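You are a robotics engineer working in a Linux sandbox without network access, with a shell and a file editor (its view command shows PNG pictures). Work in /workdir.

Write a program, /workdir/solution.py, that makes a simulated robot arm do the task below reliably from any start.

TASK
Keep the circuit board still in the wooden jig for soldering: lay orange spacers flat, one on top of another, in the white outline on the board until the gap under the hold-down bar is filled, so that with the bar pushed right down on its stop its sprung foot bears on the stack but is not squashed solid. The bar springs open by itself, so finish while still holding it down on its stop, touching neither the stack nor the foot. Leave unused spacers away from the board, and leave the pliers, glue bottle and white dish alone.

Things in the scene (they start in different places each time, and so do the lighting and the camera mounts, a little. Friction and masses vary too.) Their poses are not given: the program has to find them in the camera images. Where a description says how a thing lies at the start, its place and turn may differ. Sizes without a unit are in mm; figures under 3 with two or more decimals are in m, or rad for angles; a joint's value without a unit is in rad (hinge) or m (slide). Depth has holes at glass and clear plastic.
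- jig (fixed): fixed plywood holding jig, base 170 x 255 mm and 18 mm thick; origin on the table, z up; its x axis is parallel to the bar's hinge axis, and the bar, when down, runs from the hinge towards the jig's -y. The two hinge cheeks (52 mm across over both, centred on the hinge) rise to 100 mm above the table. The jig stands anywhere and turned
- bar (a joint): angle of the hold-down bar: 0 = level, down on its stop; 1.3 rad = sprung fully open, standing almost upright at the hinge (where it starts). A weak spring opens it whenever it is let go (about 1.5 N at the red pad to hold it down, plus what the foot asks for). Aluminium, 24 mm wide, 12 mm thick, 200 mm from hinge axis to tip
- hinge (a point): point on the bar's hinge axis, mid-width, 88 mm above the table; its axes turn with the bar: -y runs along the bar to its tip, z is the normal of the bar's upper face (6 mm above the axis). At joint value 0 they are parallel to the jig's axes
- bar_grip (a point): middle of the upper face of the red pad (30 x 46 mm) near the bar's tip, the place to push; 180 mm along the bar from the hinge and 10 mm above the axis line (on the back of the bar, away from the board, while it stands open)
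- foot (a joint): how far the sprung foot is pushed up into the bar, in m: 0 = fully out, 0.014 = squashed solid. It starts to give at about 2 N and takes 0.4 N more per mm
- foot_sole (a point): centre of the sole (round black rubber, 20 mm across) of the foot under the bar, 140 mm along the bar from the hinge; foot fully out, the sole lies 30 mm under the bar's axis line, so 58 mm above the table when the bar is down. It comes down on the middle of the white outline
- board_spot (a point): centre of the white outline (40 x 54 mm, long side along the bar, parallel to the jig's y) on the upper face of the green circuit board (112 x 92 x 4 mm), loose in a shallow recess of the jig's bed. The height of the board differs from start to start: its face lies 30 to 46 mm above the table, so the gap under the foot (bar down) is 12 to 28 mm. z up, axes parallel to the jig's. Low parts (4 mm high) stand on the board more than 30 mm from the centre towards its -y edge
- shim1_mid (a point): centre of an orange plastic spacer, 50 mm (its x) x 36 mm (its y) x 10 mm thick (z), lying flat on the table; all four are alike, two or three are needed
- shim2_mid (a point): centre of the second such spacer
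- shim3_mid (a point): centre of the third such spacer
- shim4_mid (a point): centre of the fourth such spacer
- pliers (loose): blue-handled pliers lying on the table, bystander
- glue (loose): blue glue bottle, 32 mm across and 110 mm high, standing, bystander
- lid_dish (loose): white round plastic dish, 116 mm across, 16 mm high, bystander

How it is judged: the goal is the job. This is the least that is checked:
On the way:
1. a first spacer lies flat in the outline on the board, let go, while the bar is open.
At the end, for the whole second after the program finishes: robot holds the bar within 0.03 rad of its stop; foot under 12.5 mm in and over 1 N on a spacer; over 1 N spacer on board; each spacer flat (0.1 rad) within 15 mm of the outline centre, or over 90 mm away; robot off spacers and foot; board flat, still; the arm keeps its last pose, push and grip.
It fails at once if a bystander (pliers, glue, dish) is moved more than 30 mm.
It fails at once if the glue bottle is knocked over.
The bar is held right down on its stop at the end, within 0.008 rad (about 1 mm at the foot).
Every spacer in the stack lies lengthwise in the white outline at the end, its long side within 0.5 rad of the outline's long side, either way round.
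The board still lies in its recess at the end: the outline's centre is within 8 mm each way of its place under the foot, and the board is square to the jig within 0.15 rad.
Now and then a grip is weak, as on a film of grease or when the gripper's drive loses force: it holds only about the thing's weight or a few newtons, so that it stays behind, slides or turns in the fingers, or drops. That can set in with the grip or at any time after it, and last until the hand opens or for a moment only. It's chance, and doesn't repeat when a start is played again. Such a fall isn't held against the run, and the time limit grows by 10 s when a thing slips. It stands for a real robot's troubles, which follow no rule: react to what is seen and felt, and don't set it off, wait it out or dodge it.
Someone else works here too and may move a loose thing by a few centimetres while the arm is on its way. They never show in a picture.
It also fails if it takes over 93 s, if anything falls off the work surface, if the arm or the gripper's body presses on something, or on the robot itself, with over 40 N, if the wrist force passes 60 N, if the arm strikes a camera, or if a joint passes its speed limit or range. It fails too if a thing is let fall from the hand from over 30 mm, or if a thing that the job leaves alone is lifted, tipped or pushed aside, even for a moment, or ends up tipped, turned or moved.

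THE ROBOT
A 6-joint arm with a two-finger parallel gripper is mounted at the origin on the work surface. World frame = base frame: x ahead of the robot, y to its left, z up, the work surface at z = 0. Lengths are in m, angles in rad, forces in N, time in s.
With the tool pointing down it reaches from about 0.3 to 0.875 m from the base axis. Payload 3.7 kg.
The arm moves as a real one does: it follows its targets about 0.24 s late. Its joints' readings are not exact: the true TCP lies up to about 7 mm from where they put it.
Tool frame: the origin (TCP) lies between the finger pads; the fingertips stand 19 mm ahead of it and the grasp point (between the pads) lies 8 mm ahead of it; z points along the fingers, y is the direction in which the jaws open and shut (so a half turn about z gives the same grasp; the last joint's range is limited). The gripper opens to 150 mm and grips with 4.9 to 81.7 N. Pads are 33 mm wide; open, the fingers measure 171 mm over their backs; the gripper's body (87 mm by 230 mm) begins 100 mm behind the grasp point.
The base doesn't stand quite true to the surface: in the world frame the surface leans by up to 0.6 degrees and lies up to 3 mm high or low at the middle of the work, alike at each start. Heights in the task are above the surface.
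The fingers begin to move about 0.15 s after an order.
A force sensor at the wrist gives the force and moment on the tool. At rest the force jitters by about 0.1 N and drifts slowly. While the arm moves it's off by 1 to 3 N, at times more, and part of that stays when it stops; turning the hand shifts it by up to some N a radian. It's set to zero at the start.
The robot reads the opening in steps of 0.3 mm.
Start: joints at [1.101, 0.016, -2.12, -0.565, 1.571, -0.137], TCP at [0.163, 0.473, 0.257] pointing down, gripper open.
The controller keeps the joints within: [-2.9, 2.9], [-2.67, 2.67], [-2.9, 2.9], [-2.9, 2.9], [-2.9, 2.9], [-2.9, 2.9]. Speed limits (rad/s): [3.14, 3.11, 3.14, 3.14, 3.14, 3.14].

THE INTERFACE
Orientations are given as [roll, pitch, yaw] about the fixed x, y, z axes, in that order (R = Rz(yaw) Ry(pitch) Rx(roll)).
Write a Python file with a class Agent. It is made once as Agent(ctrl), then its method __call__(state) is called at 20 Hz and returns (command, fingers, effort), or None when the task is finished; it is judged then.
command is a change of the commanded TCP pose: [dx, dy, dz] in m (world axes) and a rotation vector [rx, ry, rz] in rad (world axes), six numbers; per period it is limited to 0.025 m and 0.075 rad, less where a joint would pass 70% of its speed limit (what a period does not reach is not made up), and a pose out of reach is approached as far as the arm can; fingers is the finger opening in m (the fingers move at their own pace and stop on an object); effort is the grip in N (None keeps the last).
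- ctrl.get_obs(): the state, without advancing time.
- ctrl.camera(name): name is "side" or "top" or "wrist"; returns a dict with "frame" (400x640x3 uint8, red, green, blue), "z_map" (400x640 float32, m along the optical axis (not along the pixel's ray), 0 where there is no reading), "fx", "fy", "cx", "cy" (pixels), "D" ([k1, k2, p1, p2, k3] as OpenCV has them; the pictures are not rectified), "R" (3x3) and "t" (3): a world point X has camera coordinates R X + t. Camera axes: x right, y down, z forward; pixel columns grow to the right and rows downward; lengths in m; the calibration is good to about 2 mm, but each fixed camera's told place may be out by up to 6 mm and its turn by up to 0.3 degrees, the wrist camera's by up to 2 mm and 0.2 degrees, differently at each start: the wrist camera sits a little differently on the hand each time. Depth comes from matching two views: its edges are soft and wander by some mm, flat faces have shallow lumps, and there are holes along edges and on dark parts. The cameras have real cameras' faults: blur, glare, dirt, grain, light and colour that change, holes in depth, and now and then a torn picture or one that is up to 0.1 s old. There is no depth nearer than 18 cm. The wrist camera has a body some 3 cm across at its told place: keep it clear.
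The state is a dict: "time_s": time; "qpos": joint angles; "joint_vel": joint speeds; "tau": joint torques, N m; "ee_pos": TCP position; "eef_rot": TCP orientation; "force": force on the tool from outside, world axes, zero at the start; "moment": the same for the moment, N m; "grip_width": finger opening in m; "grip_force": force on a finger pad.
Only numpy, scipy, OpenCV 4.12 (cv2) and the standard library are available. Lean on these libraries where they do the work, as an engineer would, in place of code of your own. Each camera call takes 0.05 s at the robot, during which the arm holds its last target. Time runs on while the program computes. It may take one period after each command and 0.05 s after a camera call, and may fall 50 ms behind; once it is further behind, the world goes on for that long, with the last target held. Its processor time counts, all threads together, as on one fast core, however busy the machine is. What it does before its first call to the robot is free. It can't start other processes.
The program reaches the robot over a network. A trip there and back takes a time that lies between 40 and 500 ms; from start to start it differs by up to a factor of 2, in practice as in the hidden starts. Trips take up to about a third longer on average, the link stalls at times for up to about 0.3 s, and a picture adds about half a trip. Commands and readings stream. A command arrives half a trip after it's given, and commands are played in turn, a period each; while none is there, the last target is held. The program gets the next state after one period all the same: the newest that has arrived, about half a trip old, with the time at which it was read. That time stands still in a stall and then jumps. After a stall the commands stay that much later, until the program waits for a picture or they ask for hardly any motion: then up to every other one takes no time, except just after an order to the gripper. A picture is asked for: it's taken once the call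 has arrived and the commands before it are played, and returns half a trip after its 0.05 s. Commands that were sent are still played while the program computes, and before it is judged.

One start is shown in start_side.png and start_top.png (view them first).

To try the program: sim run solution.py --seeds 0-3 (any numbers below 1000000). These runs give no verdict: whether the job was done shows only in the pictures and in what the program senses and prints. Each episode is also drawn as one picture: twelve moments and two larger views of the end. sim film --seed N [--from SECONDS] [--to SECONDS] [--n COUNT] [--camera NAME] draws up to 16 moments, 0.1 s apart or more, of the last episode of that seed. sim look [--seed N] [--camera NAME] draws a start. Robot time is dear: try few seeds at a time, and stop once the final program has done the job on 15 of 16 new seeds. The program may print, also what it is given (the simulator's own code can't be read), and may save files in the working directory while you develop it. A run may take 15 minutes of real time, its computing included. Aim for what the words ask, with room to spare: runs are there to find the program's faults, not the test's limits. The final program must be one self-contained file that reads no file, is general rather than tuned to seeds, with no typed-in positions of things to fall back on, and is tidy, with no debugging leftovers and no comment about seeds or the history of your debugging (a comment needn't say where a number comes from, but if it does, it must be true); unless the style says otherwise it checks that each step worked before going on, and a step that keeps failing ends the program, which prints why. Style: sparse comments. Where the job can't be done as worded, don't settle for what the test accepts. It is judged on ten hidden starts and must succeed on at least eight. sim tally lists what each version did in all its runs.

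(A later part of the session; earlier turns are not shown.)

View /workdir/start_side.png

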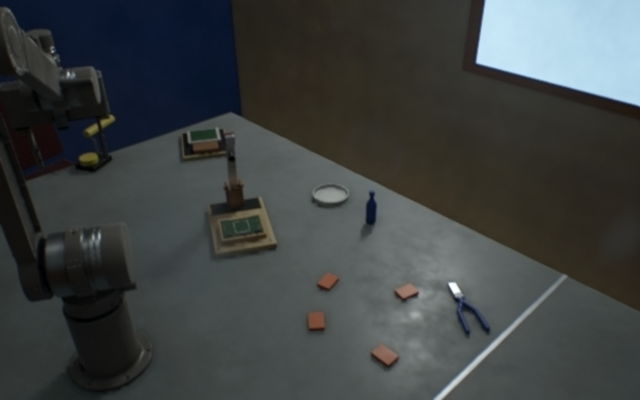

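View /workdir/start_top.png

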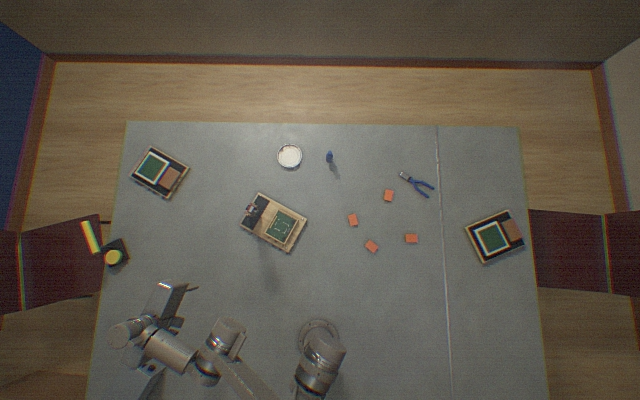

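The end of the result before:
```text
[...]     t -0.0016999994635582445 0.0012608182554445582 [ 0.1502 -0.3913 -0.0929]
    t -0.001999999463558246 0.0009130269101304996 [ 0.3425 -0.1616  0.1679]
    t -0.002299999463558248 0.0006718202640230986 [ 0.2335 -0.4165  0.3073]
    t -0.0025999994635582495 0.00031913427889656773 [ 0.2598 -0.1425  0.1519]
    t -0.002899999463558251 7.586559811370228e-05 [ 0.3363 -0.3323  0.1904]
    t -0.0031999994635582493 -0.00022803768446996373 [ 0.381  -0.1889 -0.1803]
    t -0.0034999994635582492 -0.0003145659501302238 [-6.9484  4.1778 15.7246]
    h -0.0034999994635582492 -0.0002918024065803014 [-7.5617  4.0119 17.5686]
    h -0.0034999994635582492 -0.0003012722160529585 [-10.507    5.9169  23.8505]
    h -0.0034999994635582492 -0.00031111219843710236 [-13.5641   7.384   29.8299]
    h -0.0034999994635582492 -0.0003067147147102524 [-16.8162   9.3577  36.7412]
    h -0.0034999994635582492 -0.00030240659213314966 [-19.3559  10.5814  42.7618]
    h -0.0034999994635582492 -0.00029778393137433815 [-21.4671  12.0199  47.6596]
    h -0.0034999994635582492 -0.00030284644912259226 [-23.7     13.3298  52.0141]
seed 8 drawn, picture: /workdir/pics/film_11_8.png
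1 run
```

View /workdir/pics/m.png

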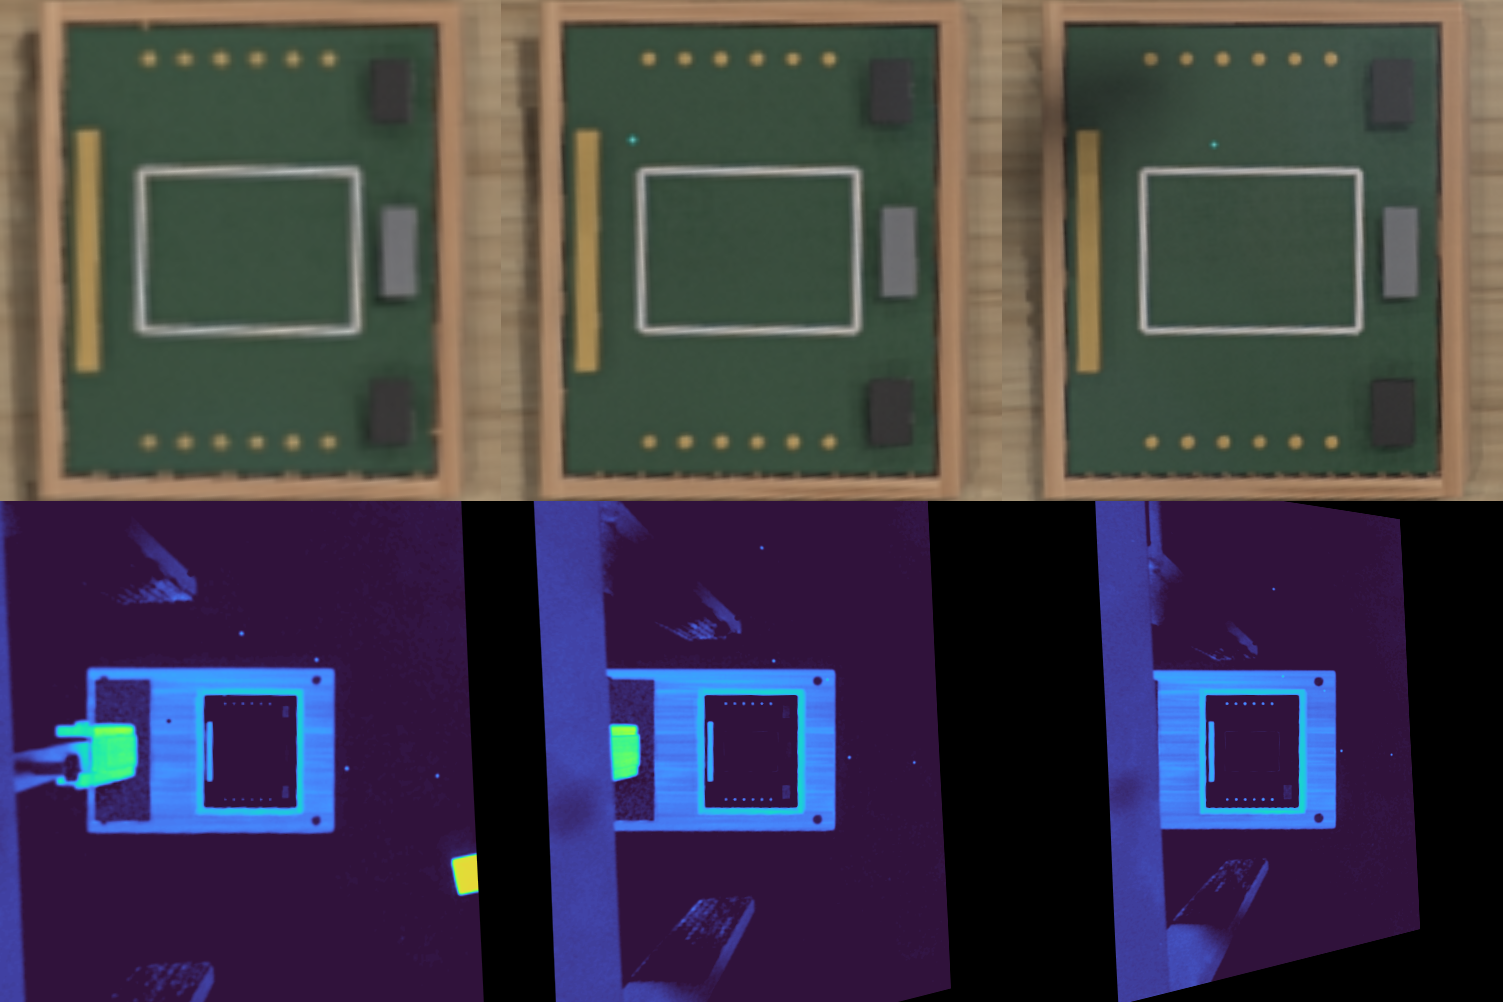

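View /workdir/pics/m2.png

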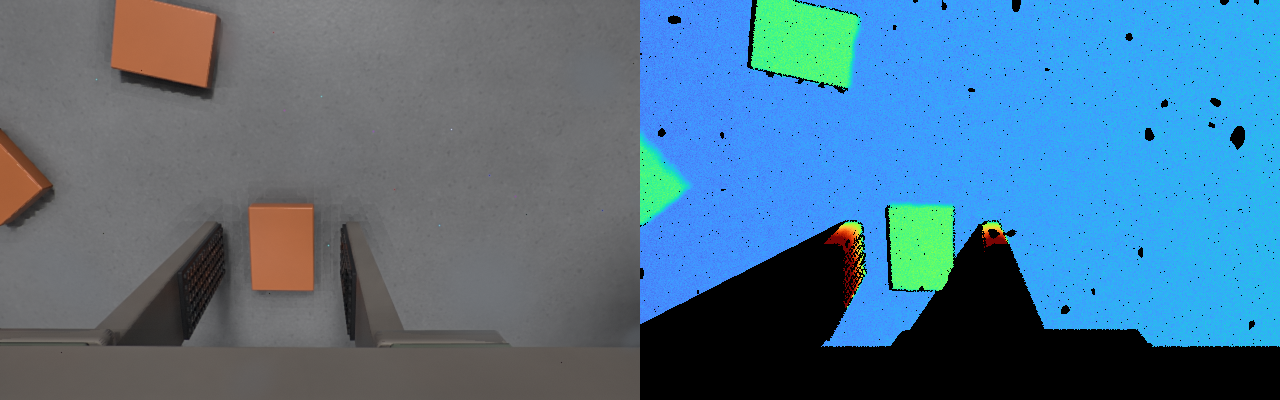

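```bash
cd /workdir; cat > solution.py <<'E'
"""Stack spacers in the outline on the board, then hold the jig's bar down on them.

The top camera finds things roughly; whatever the hand touches is measured with the wrist
camera. The tool always points down, so a pose is [x, y, z, yaw]. Units: m, rad, N, s.
"""
from dataclasses import dataclass
from itertools import product

import cv2
import numpy as np
from scipy import ndimage
from scipy.spatial.transform import Rotation

cv2.setNumThreads(1)

# Robot
PERIOD = 0.05
REACH = (0.28, 0.875)
LAST_JOINT_RANGE = 2.75
TIP = 0.019
FINGER_HALF_WIDTH = 0.0165
FINGER_THICKNESS = 0.0105
BODY_HALF_SIZE = np.array([0.0435, 0.115])
BODY_ABOVE_TCP = 0.092
CAMERA_AHEAD = 0.1
FULLY_OPEN = 0.15
GRIP_FORCE = 14.0
TRAVEL_Z = 0.15
OVER_BAR_Z = 0.335

# Spacers and jig
SPACER_LENGTH, SPACER_WIDTH, SPACER_THICKNESS = 0.05, 0.036, 0.01
OUTLINE_HALF_SIZE = np.array([0.027, 0.02])
BASE_BEHIND, BASE_AHEAD, BASE_HALF_WIDTH, BASE_HEIGHT = 0.172, 0.083, 0.085, 0.018
HINGE_TO_FOOT, HINGE_HEIGHT = 0.14, 0.088
BAR_LENGTH, BAR_OPEN = 0.2, 1.3
PAD_ABOVE_AXIS = 0.01
PUSH_RADIUS = 0.192
SOLE_HEIGHT = 0.058
LEAST_SQUEEZE = 0.0012

ORANGE = 0.1
BITE = 0.007
UP = np.array([0.0, 0.0, 1.0])


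class Setback(Exception):
    """A step went wrong and can be tried again."""


class GiveUp(Exception):
    """The job cannot be finished."""


def wrap(angle, period=2 * np.pi):
    return (angle + period / 2) % period - period / 2


def axes(yaw):
    return Rotation.from_euler("z", yaw).as_matrix()


def to_local(points, origin, yaw):
    return (points - origin) @ axes(yaw)


def to_world(points, origin, yaw):
    return np.asarray(points) @ axes(yaw).T + origin


def apart(a, b):
    return np.hypot(a[..., 0] - b[0], a[..., 1] - b[1])


def rectangle(half_length, half_width):
    return np.array([[1, 1, 0], [-1, 1, 0], [-1, -1, 0], [1, -1, 0]]) * [half_length, half_width, 0]


def morph(mask, operation, size):
    return cv2.morphologyEx(mask.astype(np.uint8), operation, np.ones((size, size), np.uint8)) > 0


@dataclass
class Plane:
    point: np.ndarray
    normal: np.ndarray

    @classmethod
    def fit(cls, points, tolerance):
        """The upward-facing plane that holds most of the points, or None."""
        if len(points) < 100:
            return None
        points = points[::len(points) // 2500 + 1].astype(float)
        a, b, c = np.random.default_rng(0).choice(points, (3, 80))
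        normals = np.cross(b - a, c - a)
        normals /= np.linalg.norm(normals, axis=1, keepdims=True) + 1e-12
        near = np.abs(points @ normals.T - np.sum(a * normals, axis=1)) < tolerance
        near &= np.abs(normals[:, 2]) > 0.5
        inliers = near[:, np.argmax(near.sum(axis=0))]
        for _ in range(3):
            if inliers.sum() < 50:
                return None
            normal = np.linalg.eigh(np.cov(points[inliers].T))[1][:, 0]
            plane = cls(points[inliers].mean(axis=0), normal * np.sign(normal[2]))
            inliers = np.abs(plane.height(points)) < tolerance
        return plane if plane.normal[2] > 0.5 else None

    def height(self, points):
        return points @ self.normal - self.point @ self.normal

    def z_at(self, place):
        return self.point[2] - (place[:2] - self.point[:2]) @ self.normal[:2] / self.normal[2]


@dataclass
class Face:
    """The visible part of a spacer's upper face; yaw is that of its long side."""
    centre: np.ndarray
    normal: np.ndarray
    yaw: float
    length: float
    width: float

    @property
    def tilt(self):
        return np.arccos(min(self.normal[2], 1.0))

    @property
    def whole(self):
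        share = self.length * self.width / self.normal[2] / (SPACER_LENGTH * SPACER_WIDTH)
        return 0.8 < share < 1.3

    @property
    def corners(self):
        spokes = to_world(rectangle(self.length / 2, self.width / 2), 0, self.yaw)
        return self.centre + spokes - np.outer(spokes @ self.normal / self.normal[2], UP)


@dataclass
class Jig:
    """Local frame: origin on the table under the outline's centre, x away from the hinge."""
    origin: np.ndarray
    yaw: float
    board_height: float = np.nan

    def world(self, points):
        return to_world(points, self.origin, self.yaw)

    def local(self, points):
        return to_local(points, self.origin, self.yaw)

    def bar_point(self, angle, along, above):
        cos, sin = np.cos(angle), np.sin(angle)
        return self.world([along * cos - above * sin - HINGE_TO_FOOT, 0,
                           along * sin + above * cos + HINGE_HEIGHT])

    def open_bar(self):
        """Points on the open bar, its foot and the hinge cheeks."""
        line = [self.bar_point(BAR_OPEN, along, above)
                for along in np.linspace(0, BAR_LENGTH, 9) for above in (-0.006, PAD_ABOVE_AXIS)]
        line.append(self.bar_point(BAR_OPEN, HINGE_TO_FOOT + 0.01, SOLE_HEIGHT - HINGE_HEIGHT))
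        side = 0.015 * axes(self.yaw)[:, 1]
        cheeks = self.world(rectangle(0.022, 0.026) + [-HINGE_TO_FOOT, 0, 0.1])
        return np.vstack([line + side, line - side, cheeks])

    def carries(self, point):
        x, y, _ = self.local(point)
        return -BASE_BEHIND < x < BASE_AHEAD and abs(y) < BASE_HALF_WIDTH

    def layer(self, face):
        return round((self.local(face.centre)[2] - self.board_height) / SPACER_THICKNESS)

    def in_outline(self, face):
        overhang = np.abs(self.local(face.corners)[:, :2]) - OUTLINE_HALF_SIZE
        level = face.tilt < (0.08 if face.whole else 0.3)
        return level and overhang.max() < 0.004

    def stack_top(self, layers):
        return self.world([0, 0, self.board_height + layers * SPACER_THICKNESS])

    @property
    def layers_needed(self):
        return int(np.ceil((SOLE_HEIGHT + LEAST_SQUEEZE - self.board_height) / SPACER_THICKNESS))

    @property
    def squeeze(self):
        return self.board_height + self.layers_needed * SPACER_THICKNESS - SOLE_HEIGHT


@dataclass
class Grasp:
    pose: np.ndarray
    opening: float
    width: float


@dataclass
class Grid:
    """A square map of the table; rows run along y and columns along x."""
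    centre: np.ndarray
    half_cells: int
    cell: float

    def places(self):
        steps = np.arange(-self.half_cells, self.half_cells + 1) * self.cell
        x, y = np.meshgrid(steps, steps)
        return np.dstack([x, y, np.zeros_like(x)]) + self.centre

    def highest(self, view):
        size = 2 * self.half_cells + 1
        cells = np.rint((view.xyz[..., :2] - self.centre[:2]) / self.cell)
        inside = (np.abs(cells) <= self.half_cells).all(axis=2)
        columns, rows = (cells[inside].astype(int) + self.half_cells).T
        heights = np.full((size, size), -np.inf)
        np.maximum.at(heights, (rows, columns), view.height[inside])
        return heights

    def match(self, image, pattern, radius, yaws):
        """Score, place and yaw at which pattern(x, y) best fits an image of this grid."""
        margin = round(radius / self.cell)
        patch = Grid(np.zeros(3), margin, self.cell).places()
        fits = []
        for yaw in yaws:
            local = to_local(patch, 0, yaw)
            template = pattern(local[..., 0], local[..., 1]).astype(np.float32)
            scores = cv2.matchTemplate(image.astype(np.float32), template, cv2.TM_CCOEFF_NORMED)
            _, score, _, (column, row) = cv2.minMaxLoc(scores)
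            fits.append((score, row, column, yaw))
        score, row, column, yaw = max(fits)
        return score, self.places()[row + margin, column + margin], yaw


class Camera:
    def __init__(self, picture):
        self.matrix = np.array([[picture["fx"], 0, picture["cx"]],
                                [0, picture["fy"], picture["cy"]], [0, 0, 1]])
        self.distortion = np.asarray(picture["D"], float)
        rows, columns = np.indices(picture["z_map"].shape, np.float32)
        pixels = np.dstack([columns, rows])
        rays = cv2.undistortPoints(pixels.reshape(-1, 1, 2), self.matrix, self.distortion)
        self.rays = np.dstack([rays.reshape(pixels.shape), np.ones_like(rows)])


class View:
    """A picture as world points, with heights and colours taken relative to the table."""

    def __init__(self, camera, picture):
        self.camera, self.rotation, self.shift = camera, picture["R"], picture["t"]
        self.eye = -self.rotation.T @ self.shift
        self.rays = cv2.transform(camera.rays, self.rotation.T)
        depth = np.where(picture["z_map"] > 0, picture["z_map"], np.nan)
        self.xyz = self.rays * depth[..., None] + self.eye
        sample = self.xyz[::4, ::4]
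        tolerance = 0.006 * self.eye[2]
        self.table = Plane.fit(sample[np.abs(sample[..., 2]) < 0.035], tolerance)
        if self.table is None:
            raise Setback("the table is not in the picture")
        self.height = self.table.height(self.xyz)
        colour = cv2.GaussianBlur(picture["frame"].astype(np.float32), (0, 0), 0.8)
        grey = np.median(colour[::4, ::4][np.abs(self.height[::4, ::4]) < tolerance], axis=0)
        red, green, blue = cv2.split(colour / np.maximum(grey, 1))
        self.redness = (red - green) / (red + green + blue + 0.15)
        self.orange = (self.redness > ORANGE) & (green > blue)
        self.whiteness = np.minimum(np.minimum(red, green), blue)

    def pixels(self, points):
        found, _ = cv2.projectPoints(points.reshape(-1, 3), cv2.Rodrigues(self.rotation)[0],
                                     self.shift, self.camera.matrix, self.camera.distortion)
        return found.reshape(*points.shape[:-1], 2).astype(np.float32)

    def hide_fingers(self, pose, opening):
        """Drop the depth on the fingers and the stray readings around their edges."""
        mask = np.zeros(self.height.shape, np.uint8)
        for side in (-1, 1):
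            box = product((-FINGER_HALF_WIDTH, FINGER_HALF_WIDTH),
                          (side * opening / 2, side * (opening / 2 + FINGER_THICKNESS)),
                          (-TIP, 0.05))
            corners = self.pixels(to_world(list(box), pose[:3], pose[3]))
            cv2.fillConvexPoly(mask, cv2.convexHull(corners.astype(np.int32)), 1)
        mask = morph(mask, cv2.MORPH_DILATE, 17)
        self.xyz[mask] = self.height[mask] = np.nan

    def face(self, rays, plane):
        points = self.eye - rays * (plane.height(self.eye) / (rays @ plane.normal))[:, None]
        yaw = np.radians(cv2.minAreaRect((1000 * points[:, :2]).astype(np.float32))[2])
        low, high = np.percentile(to_local(points, 0, yaw), [3, 97], axis=0)
        length, width, _ = (high - low) / 0.94
        centre = to_world((low + high) / 2, 0, yaw)
        centre[2] = plane.z_at(centre)
        if width > length:
            yaw, length, width = yaw + np.pi / 2, width, length
        return Face(centre, plane.normal, yaw, length, width)


def jig_relief(x, y):
    base = (x > -BASE_BEHIND) & (x < BASE_AHEAD) & (np.abs(y) < BASE_HALF_WIDTH)
    bed = (np.abs(x) < 0.052) & (np.abs(y) < 0.062)
    cheeks = (np.abs(x + HINGE_TO_FOOT) < 0.022) & (np.abs(y) < 0.026)
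    bar = (x > -HINGE_TO_FOOT) & (x < -0.075) & (np.abs(y) < 0.015)
    return np.select([cheeks | bar, bed, base], [0.08, 0.038, BASE_HEIGHT])


def outline_pattern(x, y):
    off_line = np.maximum(np.abs(x) - OUTLINE_HALF_SIZE[0], np.abs(y) - OUTLINE_HALF_SIZE[1])
    return np.exp(-(off_line / 0.0012) ** 2)


def spot_jig(view):
    """The jig's rough pose, from its relief in the top view."""
    grid = Grid(np.zeros(3), 150, 0.007)
    heights = grid.highest(view)
    nearest = ndimage.distance_transform_edt(np.isinf(heights), return_indices=True)[1]
    heights = np.clip(heights[tuple(nearest)], -0.01, 0.08)
    # Correlation is undefined on perfectly flat ground, so roughen it.
    heights += np.random.default_rng(0).normal(0, 0.002, heights.shape)
    score, place, yaw = grid.match(heights, jig_relief, 0.19, np.radians(np.arange(0, 360, 5)))
    if score < 0.65:
        raise Setback("the top camera does not show the jig")
    return Jig(place, yaw)


def spot_spacers(view, jig):
    """Rough places of the spacers on the table, from the top view."""
    labels, count = ndimage.label(morph(view.orange, cv2.MORPH_OPEN, 3))
    tops = Plane(view.table.point + SPACER_THICKNESS * UP, view.table.normal)
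    places = []
    for index, box in enumerate(ndimage.find_objects(labels, count), 1):
        blob = labels[box] == index
        face = view.face(view.rays[box][blob], tops)
        low = abs(np.median(np.nan_to_num(view.height[box][blob]))) < 0.022
        sized = 0.03 < face.length < 0.075 and 0.02 < face.width < 0.055
        reachable = REACH[0] < np.hypot(*face.centre[:2]) < REACH[1]
        if low and sized and reachable and not jig.carries(face.centre):
            places.append(face.centre)
    return places


def measure_jig(view, rough):
    """The outline's place and turn and the board's height, from a wrist view."""
    on_board = (apart(view.xyz, rough.origin) < 0.03) & (np.abs(view.height - 0.038) < 0.014)
    if on_board.sum() < 150:
        raise Setback("the board's height cannot be read")
    height = np.median(view.height[on_board])
    grid = Grid(np.r_[rough.origin[:2], view.table.z_at(rough.origin) + height], 130, 0.0005)
    image = cv2.remap(view.whiteness, view.pixels(grid.places()), None, cv2.INTER_LINEAR)
    lines = cv2.morphologyEx(image, cv2.MORPH_TOPHAT, np.ones((13, 13), np.uint8))
    yaws = rough.yaw + np.linspace(-0.21, 0.21, 29)
    score, place, yaw = grid.match(lines, outline_pattern, 0.036, yaws)
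    if score < 0.55:
        raise Setback("the white outline is not to be seen")
    return Jig(np.r_[place[:2], view.table.z_at(place)], yaw, height)


def find_faces(view, jig):
    """Upper faces of the spacers in a wrist view, highest first."""
    x, y, z = cv2.split(jig.local(view.xyz))
    hinge = (np.abs(x + HINGE_TO_FOOT) < 0.035) & (np.abs(y) < 0.04)
    labels, count = ndimage.label(morph(view.orange & ~hinge & ~(z > 0.13), cv2.MORPH_OPEN, 3))
    faces = []
    for index, box in enumerate(ndimage.find_objects(labels, count), 1):
        left, xyz = labels[box] == index, view.xyz[box]
        read = np.isfinite(xyz[..., 2])
        for _ in range(4):
            plane = Plane.fit(xyz[left & read], 0.0015)
            if plane is None:
                break
            on_plane = left & ~(np.abs(plane.height(xyz)) > 0.0025)
            solid = morph(morph(on_plane, cv2.MORPH_CLOSE, 3), cv2.MORPH_OPEN, 7)
            parts, part_count = ndimage.label(solid)
            for part in (parts == number + 1 for number in range(part_count)):
                if (part & read).sum() > 150:
                    faces.append(view.face(view.rays[box][part], plane))
            left &= ~morph(on_plane, cv2.MORPH_DILATE, 3)
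    faces = [face for face in faces if face.width > 0.008 and 0.02 < face.length < 0.075]
    return sorted(faces, key=lambda face: -face.centre[2])


def judge_stack(faces, jig):
    """Layers well laid, the spacer to take up (if any), and whether it may go straight back."""
    near = [f for f in faces if apart(f.centre, jig.origin) < 0.1 or jig.carries(f.centre)]
    good = [f for f in near if jig.in_outline(f) and jig.layer(f) <= jig.layers_needed]
    if good and good[0] is near[0] and not good[0].whole:
        good = good[1:]
    wrong = [f for f in near if not any(f is g for g in good)]
    layers = max((jig.layer(f) for f in good), default=0)
    if not wrong:
        return layers, None, False
    covering = [f for f in near if f.whole and apart(f.centre, wrong[0].centre) < 0.05]
    stray = wrong[0] if wrong[0].whole or not covering else covering[0]
    level = stray.tilt < 0.08
    if level and apart(stray.centre, jig.origin) < 0.03:
        layers = jig.layer(stray) - 1
    only = len(wrong) == 1 and stray is wrong[0]
    return layers, stray, only and level and stray.whole and layers < jig.layers_needed


def under_body(pose, points, margin, headroom):
    local = to_local(points, pose[:3], pose[3])
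    within = (np.abs(local[:, :2]) < BODY_HALF_SIZE + margin).all(axis=1)
    return within & (local[:, 2] > BODY_ABOVE_TCP - headroom)


def hits_bar(pose, bar):
    x, y, z = to_local(bar, pose[:3], pose[3]).T
    fingers = (np.abs(x) < 0.04) & (np.abs(y) < 0.1) & (z > -TIP - 0.015)
    camera = (x > 0) & (x < CAMERA_AHEAD + 0.02) & (np.abs(y) < 0.06) & (z > BODY_ABOVE_TCP)
    return (fingers | camera | under_body(pose, bar, 0.01, 0.015)).any()


def plan_grasp(view, face, bar, arm, daring):
    """A grasp with room for the fingers and the hand, or None.

    daring 0 asks for ample room, 1 takes a tight fit, 2 also a grasp from end to end.
    """
    around = view.xyz[apart(view.xyz, face.centre) < 0.17]
    tall = around[around[:, 2] > face.centre[2] + 0.04]
    close = around[apart(around, face.centre) < 0.07]
    own = np.abs(to_local(close, face.centre, face.yaw)[:, :2])
    close = close[(own > [face.length / 2 + 0.004, face.width / 2 + 0.004]).any(axis=1)]
    sides = [(face.yaw, face.width), (face.yaw + np.pi / 2, face.length)][:1 + (daring > 1)]
    fits = [(0.011, 0.006), (0.007, 0.004), (0.004, 0.003)][:3 if daring else 1]
    shifts = (0, 0.008, -0.008, 0.015, -0.015) if daring else (0,)
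    for slant, (yaw, width), (gap, margin), shift in product((0.2, 0.6), sides, fits, shifts):
        if abs(face.normal @ axes(yaw)[:, 1]) > slant:
            continue
        top = to_world([shift, 0, 0], face.centre, yaw)
        top[2] = Plane(face.centre, face.normal).z_at(top)
        x, y, z = to_local(close, top, yaw).T
        swept = ((np.abs(x) < FINGER_HALF_WIDTH + margin)
                 & (np.abs(y) < width / 2 + gap + FINGER_THICKNESS + margin))
        if swept.sum() < 100:
            continue
        bite = min(BITE, -np.sort(z[swept])[-15] - 0.001)
        if bite < 0.005:
            continue
        for turn in arm.yaws(top, yaw, np.pi):
            pose = np.r_[top + (TIP - bite) * UP, turn]
            if not hits_bar(pose, bar) and under_body(pose, tall, 0.015, 0.04).sum() < 25:
                return Grasp(pose, width + 2 * gap, width)
    return None


def free_place(view, jig):
    """The middle of the largest patch of bare table in a wrist view, well off the jig."""
    grid = Grid(jig.origin, 60, 0.005)
    places = grid.places()
    heights = grid.highest(view)
    bare = morph(np.abs(heights) < 0.005, cv2.MORPH_CLOSE, 5) & ~(heights > 0.006)
    room = ndimage.distance_transform_edt(np.pad(bare, 1))[1:-1, 1:-1] * grid.cell
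    radius = apart(places, (0, 0))
    room *= (radius > REACH[0] + 0.07) & (radius < REACH[1] - 0.1)
    room *= jig.local(places)[..., 0] > 0.05
    if room.max() < 0.04:
        raise GiveUp("there is no bare table to set the spacer down on")
    place = places.reshape(-1, 3)[np.argmax(room)]
    return np.r_[place[:2], view.table.z_at(place)]


class Arm:
    """Motions, as generators that yield one command a period."""

    def __init__(self, state):
        self.state = state
        self.target = np.r_[state["ee_pos"], state["eef_rot"][2]]
        self.opening = FULLY_OPEN
        self.held_width = None

    @property
    def pose(self):
        yaw = self.target[3] + wrap(self.state["eef_rot"][2] - self.target[3])
        return np.r_[self.state["ee_pos"], yaw]

    @property
    def push(self):
        return self.state["force"][2]

    def swing(self, place):
        return wrap(np.arctan2(place[1], place[0]) - np.arctan2(self.pose[1], self.pose[0]))

    def yaws(self, place, yaw, period):
        """Equivalents of yaw that the last joint can reach at place, nearest first."""
        options = self.pose[3] + wrap(yaw - self.pose[3], period) + period * np.arange(-2, 3)
        last_joint = self.state["qpos"][5] + self.swing(place) - (options - self.pose[3])
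        options = options[np.abs(last_joint) < LAST_JOINT_RANGE]
        return sorted(options, key=lambda option: abs(option - self.target[3]))

    def step(self, target):
        change, self.target = target - self.target, np.array(target)
        yield [*change[:3], 0.0, 0.0, change[3]], self.opening, GRIP_FORCE
        if self.held_width and self.state["grip_width"] < 0.6 * self.held_width:
            self.held_width = None
            raise Setback("the spacer slipped out of the fingers")

    def wait(self, periods):
        """Hold still; returns the mean upward force."""
        pushes = []
        for _ in range(periods):
            yield from self.step(self.target)
            pushes.append(self.push)
        return np.mean(pushes)

    def settle(self):
        for _ in range(50):
            error = self.target - self.pose
            still = np.abs(self.state["joint_vel"]).max() < 0.025
            if still and np.linalg.norm(error[:3]) < 0.002 and abs(error[3]) < 0.01:
                return
            yield from self.step(self.target)
        self.target = self.pose
        raise Setback("the arm did not reach its goal")

    def move(self, goal, speed=0.4, guarded=False):
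        start, span = self.target, goal - self.target
        seconds = max(np.linalg.norm(span[:3]) / speed, abs(span[3]) / 1.4,
                      abs(span[3] - self.swing(goal)) / 1.7)
        pace = np.convolve(np.ones(int(seconds / PERIOD) + 1), np.ones(6))
        rest = self.push
        for share in np.cumsum(pace) / pace.sum():
            yield from self.step(start + share * span)
            if guarded and self.push - rest > 8:
                yield from self.step(np.r_[self.target[:2], min(
                    self.pose[2] + 0.006, self.target[2] + 0.024), self.target[3]])
                raise Setback("the hand met something on its way down")

    def go(self, goal, speed=0.4, guarded=False):
        yield from self.move(goal, speed, guarded)
        yield from self.settle()

    def rise(self, z, speed=0.3):
        if self.target[2] < z - 0.001:
            yield from self.move(np.r_[self.target[:2], z, self.target[3]], speed)

    def feel_down(self, lowest, force):
        """Creep down until the upward force passes `force`; False if it never does."""
        slack = self.pose[2] - self.target[2]
        for _ in range(160):
            if self.push > force:
                yield from self.step(np.r_[self.target[:2], self.pose[2] - slack, self.target[3]])
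                return True
            if self.pose[2] < lowest:
                break
            # The arm is stiff: the command must never get far ahead of the reading.
            lead = self.pose[2] - self.target[2] - slack
            yield from self.step(self.target - [0, 0, 0.00015 * (lead < 0.001), 0])
        return False

    def set_fingers(self, opening):
        self.opening = opening
        for _ in range(50):
            if abs(self.state["grip_width"] - opening) < 0.002:
                return
            yield from self.step(self.target)
        raise Setback("the fingers did not reach their opening")

    def grip(self, width):
        self.opening = 0.0
        for _ in range(30):
            yield from self.step(self.target)
            if self.state["grip_force"] > GRIP_FORCE / 2 or self.state["grip_width"] < width / 2:
                break
        yield from self.wait(3)
        if abs(self.state["grip_width"] - width) > 0.008:
            raise Setback("the fingers did not close on the spacer")
        self.held_width = self.state["grip_width"]

    def release(self):
        self.held_width = None
        yield from self.set_fingers(self.state["grip_width"] + 0.014)


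class Agent:
    def __init__(self, ctrl):
        self.ctrl = ctrl
        self.arm = Arm(ctrl.get_obs())
        self.home = self.arm.target
        self.cameras = {}
        self.jig = None
        self.supply = []  # (times passed over, rough place) of each spacer on the table
        self.job = self.run()

    def __call__(self, state):
        self.arm.state = state
        return next(self.job, None)

    def say(self, message):
        print(f"{self.arm.state['time_s']:5.1f} s  {message}")

    def run(self):
        try:
            yield from self.persist("finding the jig", self.find_jig, 4)
            yield from self.persist("measuring the board", self.measure_board, 4)
            yield from self.persist("clamping the board", self.clamp, 2)
        except GiveUp as reason:
            self.say(f"giving up: {reason}")

    def persist(self, name, step, tries):
        for _ in range(tries):
            try:
                return (yield from step())
            except Setback as setback:
                self.say(f"{name}: {setback}")
        raise GiveUp(f"{name} failed {tries} times")

    def clamp(self):
        yield from self.persist("building the stack", self.build_stack, 6)
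        yield from self.close_bar()

    def look(self, name="wrist"):
        picture = self.ctrl.camera(name)
        if name not in self.cameras:
            self.cameras[name] = Camera(picture)
        view = View(self.cameras[name], picture)
        if name == "wrist":
            view.hide_fingers(self.arm.pose, self.arm.state["grip_width"])
        return view

    def look_for(self, place, radius):
        """A wrist view and the spacer nearest to place in it (or None); bad pictures are retaken."""
        for _ in range(3):
            view = self.look()
            faces = [face for face in find_faces(view, self.jig)
                     if np.linalg.norm(face.centre - place) < radius]
            face = min(faces, default=None,
                       key=lambda f: np.linalg.norm(f.centre - place) + 0.02 * (not f.whole))
            if face and face.whole:
                break
        return view, face

    def over_jig(self, ahead, z):
        """A pose on the jig's midline, with the camera on the side away from the bar."""
        place = self.jig.world([ahead, 0, z])
        for skew in (0, 0.15, -0.15):
            for yaw in self.arm.yaws(place, self.jig.yaw + skew, 2 * np.pi):
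                return np.r_[place, yaw]
        raise GiveUp("the hand cannot turn far enough to line up with the jig")

    def travel(self, goal, speed=0.4):
        """Go to goal above the loose things: straight, round the open bar, or over it."""
        yield from self.arm.rise(TRAVEL_Z - 0.01)
        start, bar = self.arm.target, self.jig.open_bar()
        front = self.jig.world([0.1, 0, TRAVEL_Z])
        routes = [[goal]] + [[np.r_[front, pose[3]], goal] for pose in (goal, start)]
        for route in routes:
            legs = zip([start] + route, route)
            if not any(hits_bar(pose, bar) for a, b in legs for pose in np.linspace(a, b, 25)):
                break
        else:
            route = [np.r_[pose[:2], OVER_BAR_Z, pose[3]] for pose in (start, goal)] + [goal]
        for pose in route:
            yield from self.arm.move(pose, speed)
        yield from self.arm.settle()

    def find_jig(self):
        yield from self.arm.wait(1)
        view = self.look("top")
        self.jig = spot_jig(view)
        self.supply = [(0, place) for place in spot_spacers(view, self.jig)]

    def measure_board(self):
        yield from self.travel(self.over_jig(0.03, TRAVEL_Z))
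        first = measure_jig(self.look(), self.jig)
        second = measure_jig(self.look(), first)
        if (apart(first.origin, second.origin) > 0.002
                or abs(first.board_height - second.board_height) > 0.001):
            raise Setback("two pictures of the board disagree")
        self.jig = second
        self.say(f"board {1000 * second.board_height:.1f} mm high: {second.layers_needed} spacers"
                 f" will push the foot in by {1000 * second.squeeze:.1f} mm")

    def inspect(self):
        """A view of the board and the verdict on it; a bad verdict gets a second picture."""
        yield from self.arm.rise(TRAVEL_Z - 0.03)
        self.arm.opening = FULLY_OPEN
        yield from self.travel(self.over_jig(0.015, TRAVEL_Z + 0.01))
        yield from self.arm.set_fingers(FULLY_OPEN)
        for _ in range(2):
            view = self.look()
            layers, stray, reusable = judge_stack(find_faces(view, self.jig), self.jig)
            middle = view.height[apart(view.xyz, self.jig.origin) < 0.012]
            expected = self.jig.board_height + layers * SPACER_THICKNESS
            if not stray and len(middle) and abs(np.median(middle) - expected) < 0.003:
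                return view, layers, None, False
        if not stray:
            raise Setback("the stack's height does not fit the spacers seen")
        return view, layers, stray, reusable

    def build_stack(self):
        if self.arm.held_width:
            yield from self.set_aside()
        for _ in range(8):
            view, layers, stray, reusable = yield from self.inspect()
            if stray:
                self.say("taking up a spacer that lies wrong")
                grasp = plan_grasp(view, stray, self.jig.open_bar(), self.arm, daring=2)
                if grasp is None:
                    raise Setback("the fingers cannot get at the spacer that lies wrong")
                yield from self.pick(stray, grasp)
            elif layers < self.jig.layers_needed:
                self.say(f"{layers} in the outline, fetching another")
                yield from self.persist("fetching a spacer", self.fetch, 10)
            else:
                self.say(f"{layers} in the outline, the gap is filled")
                return
            lengthwise = abs(self.arm.held_width - SPACER_WIDTH) < 0.003
            if lengthwise and (reusable or not stray):
                yield from self.add_to_stack(layers)
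            else:
                yield from self.set_aside()
        raise GiveUp("the spacers will not stay in the outline")

    def restock(self):
        yield from self.arm.rise(OVER_BAR_Z)
        self.supply = [(0, place) for place in spot_spacers(self.look("top"), self.jig)]
        if not self.supply:
            yield from self.travel(self.home)
            self.supply = [(0, place) for place in spot_spacers(self.look("top"), self.jig)]
        if not self.supply:
            raise GiveUp("no spacer is left to be seen on the table")

    def fetch(self):
        if not self.supply:
            yield from self.restock()
        self.supply.sort(key=lambda entry: (entry[0], apart(entry[1], self.jig.origin)))
        passed_over, place = self.supply.pop(0)
        bar = self.jig.open_bar()
        yaw = self.arm.yaws(place, self.jig.yaw, np.pi / 4)[0]
        lookout = np.r_[to_world([-0.035, 0, 0], place, yaw)[:2], TRAVEL_Z, yaw]
        while hits_bar(lookout, bar):
            lookout[2] += 0.02
        yield from self.arm.rise(TRAVEL_Z - 0.01)
        self.arm.opening = SPACER_WIDTH + 0.022
        yield from self.travel(lookout)
        view, face = self.look_for(place, 0.1)
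        if face is None or self.jig.carries(face.centre):
            raise Setback("no spacer lies where one was expected")
        grasp = plan_grasp(view, face, bar, self.arm, passed_over) if face.whole else None
        if grasp is None:
            if passed_over < 2:
                self.supply.append((passed_over + 1, face.centre))
            raise Setback("this spacer is awkward to get at, trying another")
        try:
            yield from self.pick(face, grasp)
        except Setback:
            self.supply.append((passed_over, face.centre))
            raise

    def pick(self, face, grasp):
        arm = self.arm
        hover = grasp.pose.copy()
        hover[2] = face.corners[:, 2].max() + TIP + 0.012
        arm.opening = grasp.opening
        yield from self.travel(np.r_[hover[:2], arm.target[2], hover[3]])
        yield from arm.set_fingers(grasp.opening)
        yield from arm.go(hover, 0.22, guarded=True)
        _, again = self.look_for(face.centre, 0.006)
        if again is None or abs(wrap(again.yaw - face.yaw, np.pi / 2)) > 0.15:
            raise Setback("the spacer has moved")
        nudge = (again.centre - face.centre) * again.whole
        yield from arm.go(grasp.pose + np.r_[nudge, 0], 0.05, guarded=True)
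        try:
            yield from arm.grip(grasp.width)
        except Setback:
            yield from arm.set_fingers(grasp.opening)
            raise
        yield from arm.rise(TRAVEL_Z - 0.01, 0.2)

    def carry(self, goal):
        try:
            yield from self.travel(goal, 0.25)
        except Setback:
            if not self.arm.held_width and not self.jig.carries(self.arm.pose[:3]):
                self.supply.append((1, np.r_[self.arm.pose[:2], SPACER_THICKNESS]))
            raise

    def held_face(self):
        return self.look_for(self.arm.pose[:3] - (TIP - BITE) * UP, 0.028)[1]

    def add_to_stack(self, layers):
        top = self.jig.stack_top(layers)
        yield from self.carry(self.over_jig(0, self.jig.local(top)[2] + TIP + 0.04))
        face = self.held_face()
        if face is None or not face.whole or face.tilt > 0.3:
            self.say("the spacer has turned in the fingers")
            yield from self.set_aside()
            return
        middle = face.centre - face.normal * SPACER_THICKNESS / 2
        bottom = face.corners[:, 2].min() - SPACER_THICKNESS * face.normal[2]
        yield from self.put_down(self.arm.pose + np.r_[(top - middle)[:2], top[2] - bottom, 0])

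    def set_aside(self):
        yield from self.carry(self.over_jig(0.08, TRAVEL_Z + 0.03))
        place = free_place(self.look(), self.jig)
        yaw = self.arm.yaws(place, self.arm.target[3], np.pi / 4)[0]
        yield from self.carry(np.r_[place[:2], TRAVEL_Z, yaw])
        self.supply.append((0, place + SPACER_THICKNESS * UP))
        yield from self.arm.go(np.r_[place + (TIP + 0.045) * UP, yaw], 0.2, guarded=True)
        face = self.held_face()
        if face and face.whole:
            drop = face.corners[:, 2].min() - SPACER_THICKNESS * face.normal[2] - place[2]
            yield from self.put_down(self.arm.pose - [0, 0, drop, 0], 0.008)
        else:
            yield from self.put_down(np.r_[place + (TIP + 0.025) * UP, yaw], 0.027)

    def put_down(self, touching, beyond=0.004):
        """Lower to just short of the pose where the spacer should touch, feel for it, let go."""
        yield from self.arm.go(touching + [0, 0, 0.0012, 0], 0.06, guarded=True)
        rest = yield from self.arm.wait(3)
        if not (yield from self.arm.feel_down(touching[2] - beyond, rest + 1.2)):
            self.say("no touch felt, but the spacer is down by its measured height")
        yield from self.arm.release()

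    def push_pose(self, angle):
        """The pose that puts the fingertips' leading edge on the red pad at this bar angle."""
        edge = self.jig.local(self.jig.bar_point(angle, PUSH_RADIUS, PAD_ABOVE_AXIS))
        return self.over_jig(edge[0] - FINGER_HALF_WIDTH, edge[2] + TIP)

    def close_bar(self):
        arm = self.arm
        angle = behind = BAR_OPEN + 0.1
        start = self.push_pose(behind)
        arm.opening = 0.0
        yield from arm.rise(OVER_BAR_Z, 0.4)
        yield from arm.move(np.r_[start[:2], OVER_BAR_Z, start[3]])
        yield from arm.go(start, 0.1, guarded=True)
        rest = yield from arm.wait(4)
        springs = 1.5 + (2 + 400 * self.jig.squeeze) * HINGE_TO_FOOT / 0.18
        try:
            while angle > 0.02:
                angle -= PERIOD * min(0.6, 0.15 + 3 * (behind - angle), 0.01 + 2 * angle)
                yield from arm.step(self.push_pose(angle))
                if arm.push - rest > springs + 9:
                    raise Setback("the bar is blocked short of its stop")
            yield from arm.settle()
            yield from self.press_on_stop(rest + springs)
        except Setback:
            for back in np.arange(angle, behind, 0.03):
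                yield from arm.step(self.push_pose(back))
            yield from arm.rise(OVER_BAR_Z)
            raise
        self.say(f"holding the bar on its stop with {arm.push - rest:.1f} N")

    def press_on_stop(self, springs):
        """Press some newtons harder than the springs can push back: the stop takes the rest."""
        arm = self.arm
        stop = self.push_pose(0)[2]
        if not (yield from arm.feel_down(stop - 0.005, springs + 3)):
            raise Setback("the bar's stop was not felt")
        for _ in range(12):
            shortfall = springs + 6 - (yield from arm.wait(5))
            if abs(shortfall) < 1.5 and abs(springs + 6 - arm.push) < 1.5:
                break
            yield from arm.step(arm.target - [0, 0, np.clip(shortfall / 25000, -3e-4, 3e-4), 0])
        else:
            raise Setback("the push on the bar does not settle")
        if abs(arm.pose[2] - stop) > 0.004:
            raise Setback("the bar came to rest away from the height of its stop")
E
cat > t3.py <<'E'
from solution import *
import solution,pickle,glob,time
np.set_printoptions(precision=4,suppress=True)
om=Grid.match
def m(s,*a):
    r=om(s,*a); print('score',round(r[0],3),end=' ')
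    if s.cell>0.005:
        im=a[0].copy(); k=apart(s.places(),r[1])<0.2; im[k]=np.random.normal(0,.003,k.sum()); r2=om(s,im,*a[1:]); print('2nd',round(r2[0],3),r2[1],end=' ')
    return r
Grid.match=m
for f in sorted(glob.glob('d/p_*')):
    o=pickle.load(open(f,'rb')); v=View(Camera(o['top']),o['top']); t=time.time(); j=spot_jig(v); S=spot_spacers(v,j); print(j.origin,round(wrap(j.yaw),2),len(S),round(time.time()-t,2))
for fn in ('w','w2'):
  for tag,c,st in pickle.load(open(f'd/{fn}.pkl','rb')):
    cam=Camera(c); t=time.time(); v=View(cam,c); v.hide_fingers(np.r_[st['ee_pos'],st['eef_rot'][2]],st['grip_width']); t1=time.time()
    if tag in('hi','mid','lo'): j=measure_jig(v,Jig(np.array([.409,.133,0]),-1.459)); print(j)
    t2=time.time(); F=find_faces(v,j); print(tag,t1-t,t2-t1,time.time()-t2); [print('   ',f) for f in F]
E
python3 t3.py
```

```text
score 0.892 2nd 0.787 [ 0.434 -0.742  0.   ] [0.413 0.133 0.   ] -1.4 4 0.25
score 0.856 2nd 0.781 [ 0.434 -0.735  0.   ] [0.595 0.133 0.   ] -1.48 4 0.21
score 0.889 2nd 0.761 [ 0.42  -0.735  0.   ] [0.469 0.035 0.   ] -1.92 4 0.2
score 0.879 2nd 0.792 [ 0.427 -0.742  0.   ] [0.588 0.091 0.   ] -2.01 4 0.21
score 0.878 2nd 0.786 [ 0.434 -0.728  0.   ] [0.483 0.266 0.   ] -1.13 4 0.21
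score 0.871 2nd 0.784 [ 0.434 -0.735  0.   ] [0.602 0.245 0.   ] -0.87 4 0.21
score 0.871 2nd 0.778 [ 0.427 -0.721  0.   ] [0.434 0.217 0.   ] -0.87 4 0.21
score 0.857 2nd 0.783 [ 0.427 -0.735  0.   ] [0.616 0.105 0.   ] -1.66 4 0.21
score 0.842 2nd 0.786 [ 0.434 -0.742  0.   ] [0.518 0.273 0.   ] -1.48 4 0.22
score 0.925 Jig(origin=array([0.408 , 0.1385, 0.0005]), yaw=np.float64(-1.4140000000000001), board_height=np.float64(0.036961314860266756))
hi 0.010868072509765625 0.07867646217346191 0.005172014236450195
    Face(centre=array([ 0.5748, -0.0614,  0.008 ]), normal=array([-0.0046,  0.0383,  0.9993]), yaw=np.float64(0.10652262363148095), length=np.float64(0.03575936483962067), width=np.float64(0.022949660943763526))
score 0.964 Jig(origin=array([0.408 , 0.138 , 0.0004]), yaw=np.float64(-1.4140000000000001), board_height=np.float64(0.03693943133421464))
mid 0.009411096572875977 0.07388973236083984 0.0041844844818115234
score 0.981 Jig(origin=array([0.4085, 0.1375, 0.0002]), yaw=np.float64(-1.4140000000000001), board_height=np.float64(0.03694379264170392))
lo 0.008933305740356445 0.07140898704528809 0.0049207210540771484
sp 0.011177778244018555 2.1457672119140625e-06 0.008327484130859375
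score 0.925 Jig(origin=array([0.408 , 0.1385, 0.0005]), yaw=np.float64(-1.4140000000000001), board_height=np.float64(0.036961314860266756))
hi 0.010156393051147461 0.07681894302368164 0.006110668182373047
    Face(centre=array([ 0.5748, -0.0614,  0.008 ]), normal=array([-0.0046,  0.0383,  0.9993]), yaw=np.float64(0.10652262363148095), length=np.float64(0.03575936483962067), width=np.float64(0.022949660943763526))
sp 0.00948333740234375 2.1457672119140625e-06 0.010511159896850586
    Face(centre=array([ 0.4698, -0.2406,  0.0095]), normal=array([ 0.0089, -0.0154,  0.9998]), yaw=np.float64(0.7280770830429097), length=np.float64(0.04912118632131611), width=np.float64(0.03625156682450037))
    Face(centre=array([ 0.4254, -0.3557,  0.0088]), normal=array([ 0.0014, -0.0014,  1.    ]), yaw=np.float64(2.083815861410424), length=np.float64(0.04966435246478582), width=np.float64(0.03502442088261722))
    Face(centre=array([ 0.5423, -0.3886,  0.0081]), normal=array([ 0.0033, -0.0015,  1.    ]), yaw=np.float64(1.3716155793906712), length=np.float64(0.04946415453271188), width=np.float64(0.0364507214099407))
down 0.011242866516113281 1.9073486328125e-06 0.011982917785644531
    Face(centre=array([ 0.4694, -0.2408,  0.0094]), normal=array([ 0.005 , -0.0123,  0.9999]), yaw=np.float64(0.7221851720262458), length=np.float64(0.050443432681736705), width=np.float64(0.03627020903875741))
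    Face(centre=array([ 0.4253, -0.3557,  0.0087]), normal=array([-0.0001, -0.0087,  1.    ]), yaw=np.float64(2.0739642959060025), length=np.float64(0.04993735331532701), width=np.float64(0.03575940244880798))
    Face(centre=array([ 0.5378, -0.3716,  0.0081]), normal=array([-0.0021, -0.0021,  1.    ]), yaw=np.float64(0.5291011660160252), length=np.float64(0.0389539354727314), width=np.float64(0.021639433111022944))
```

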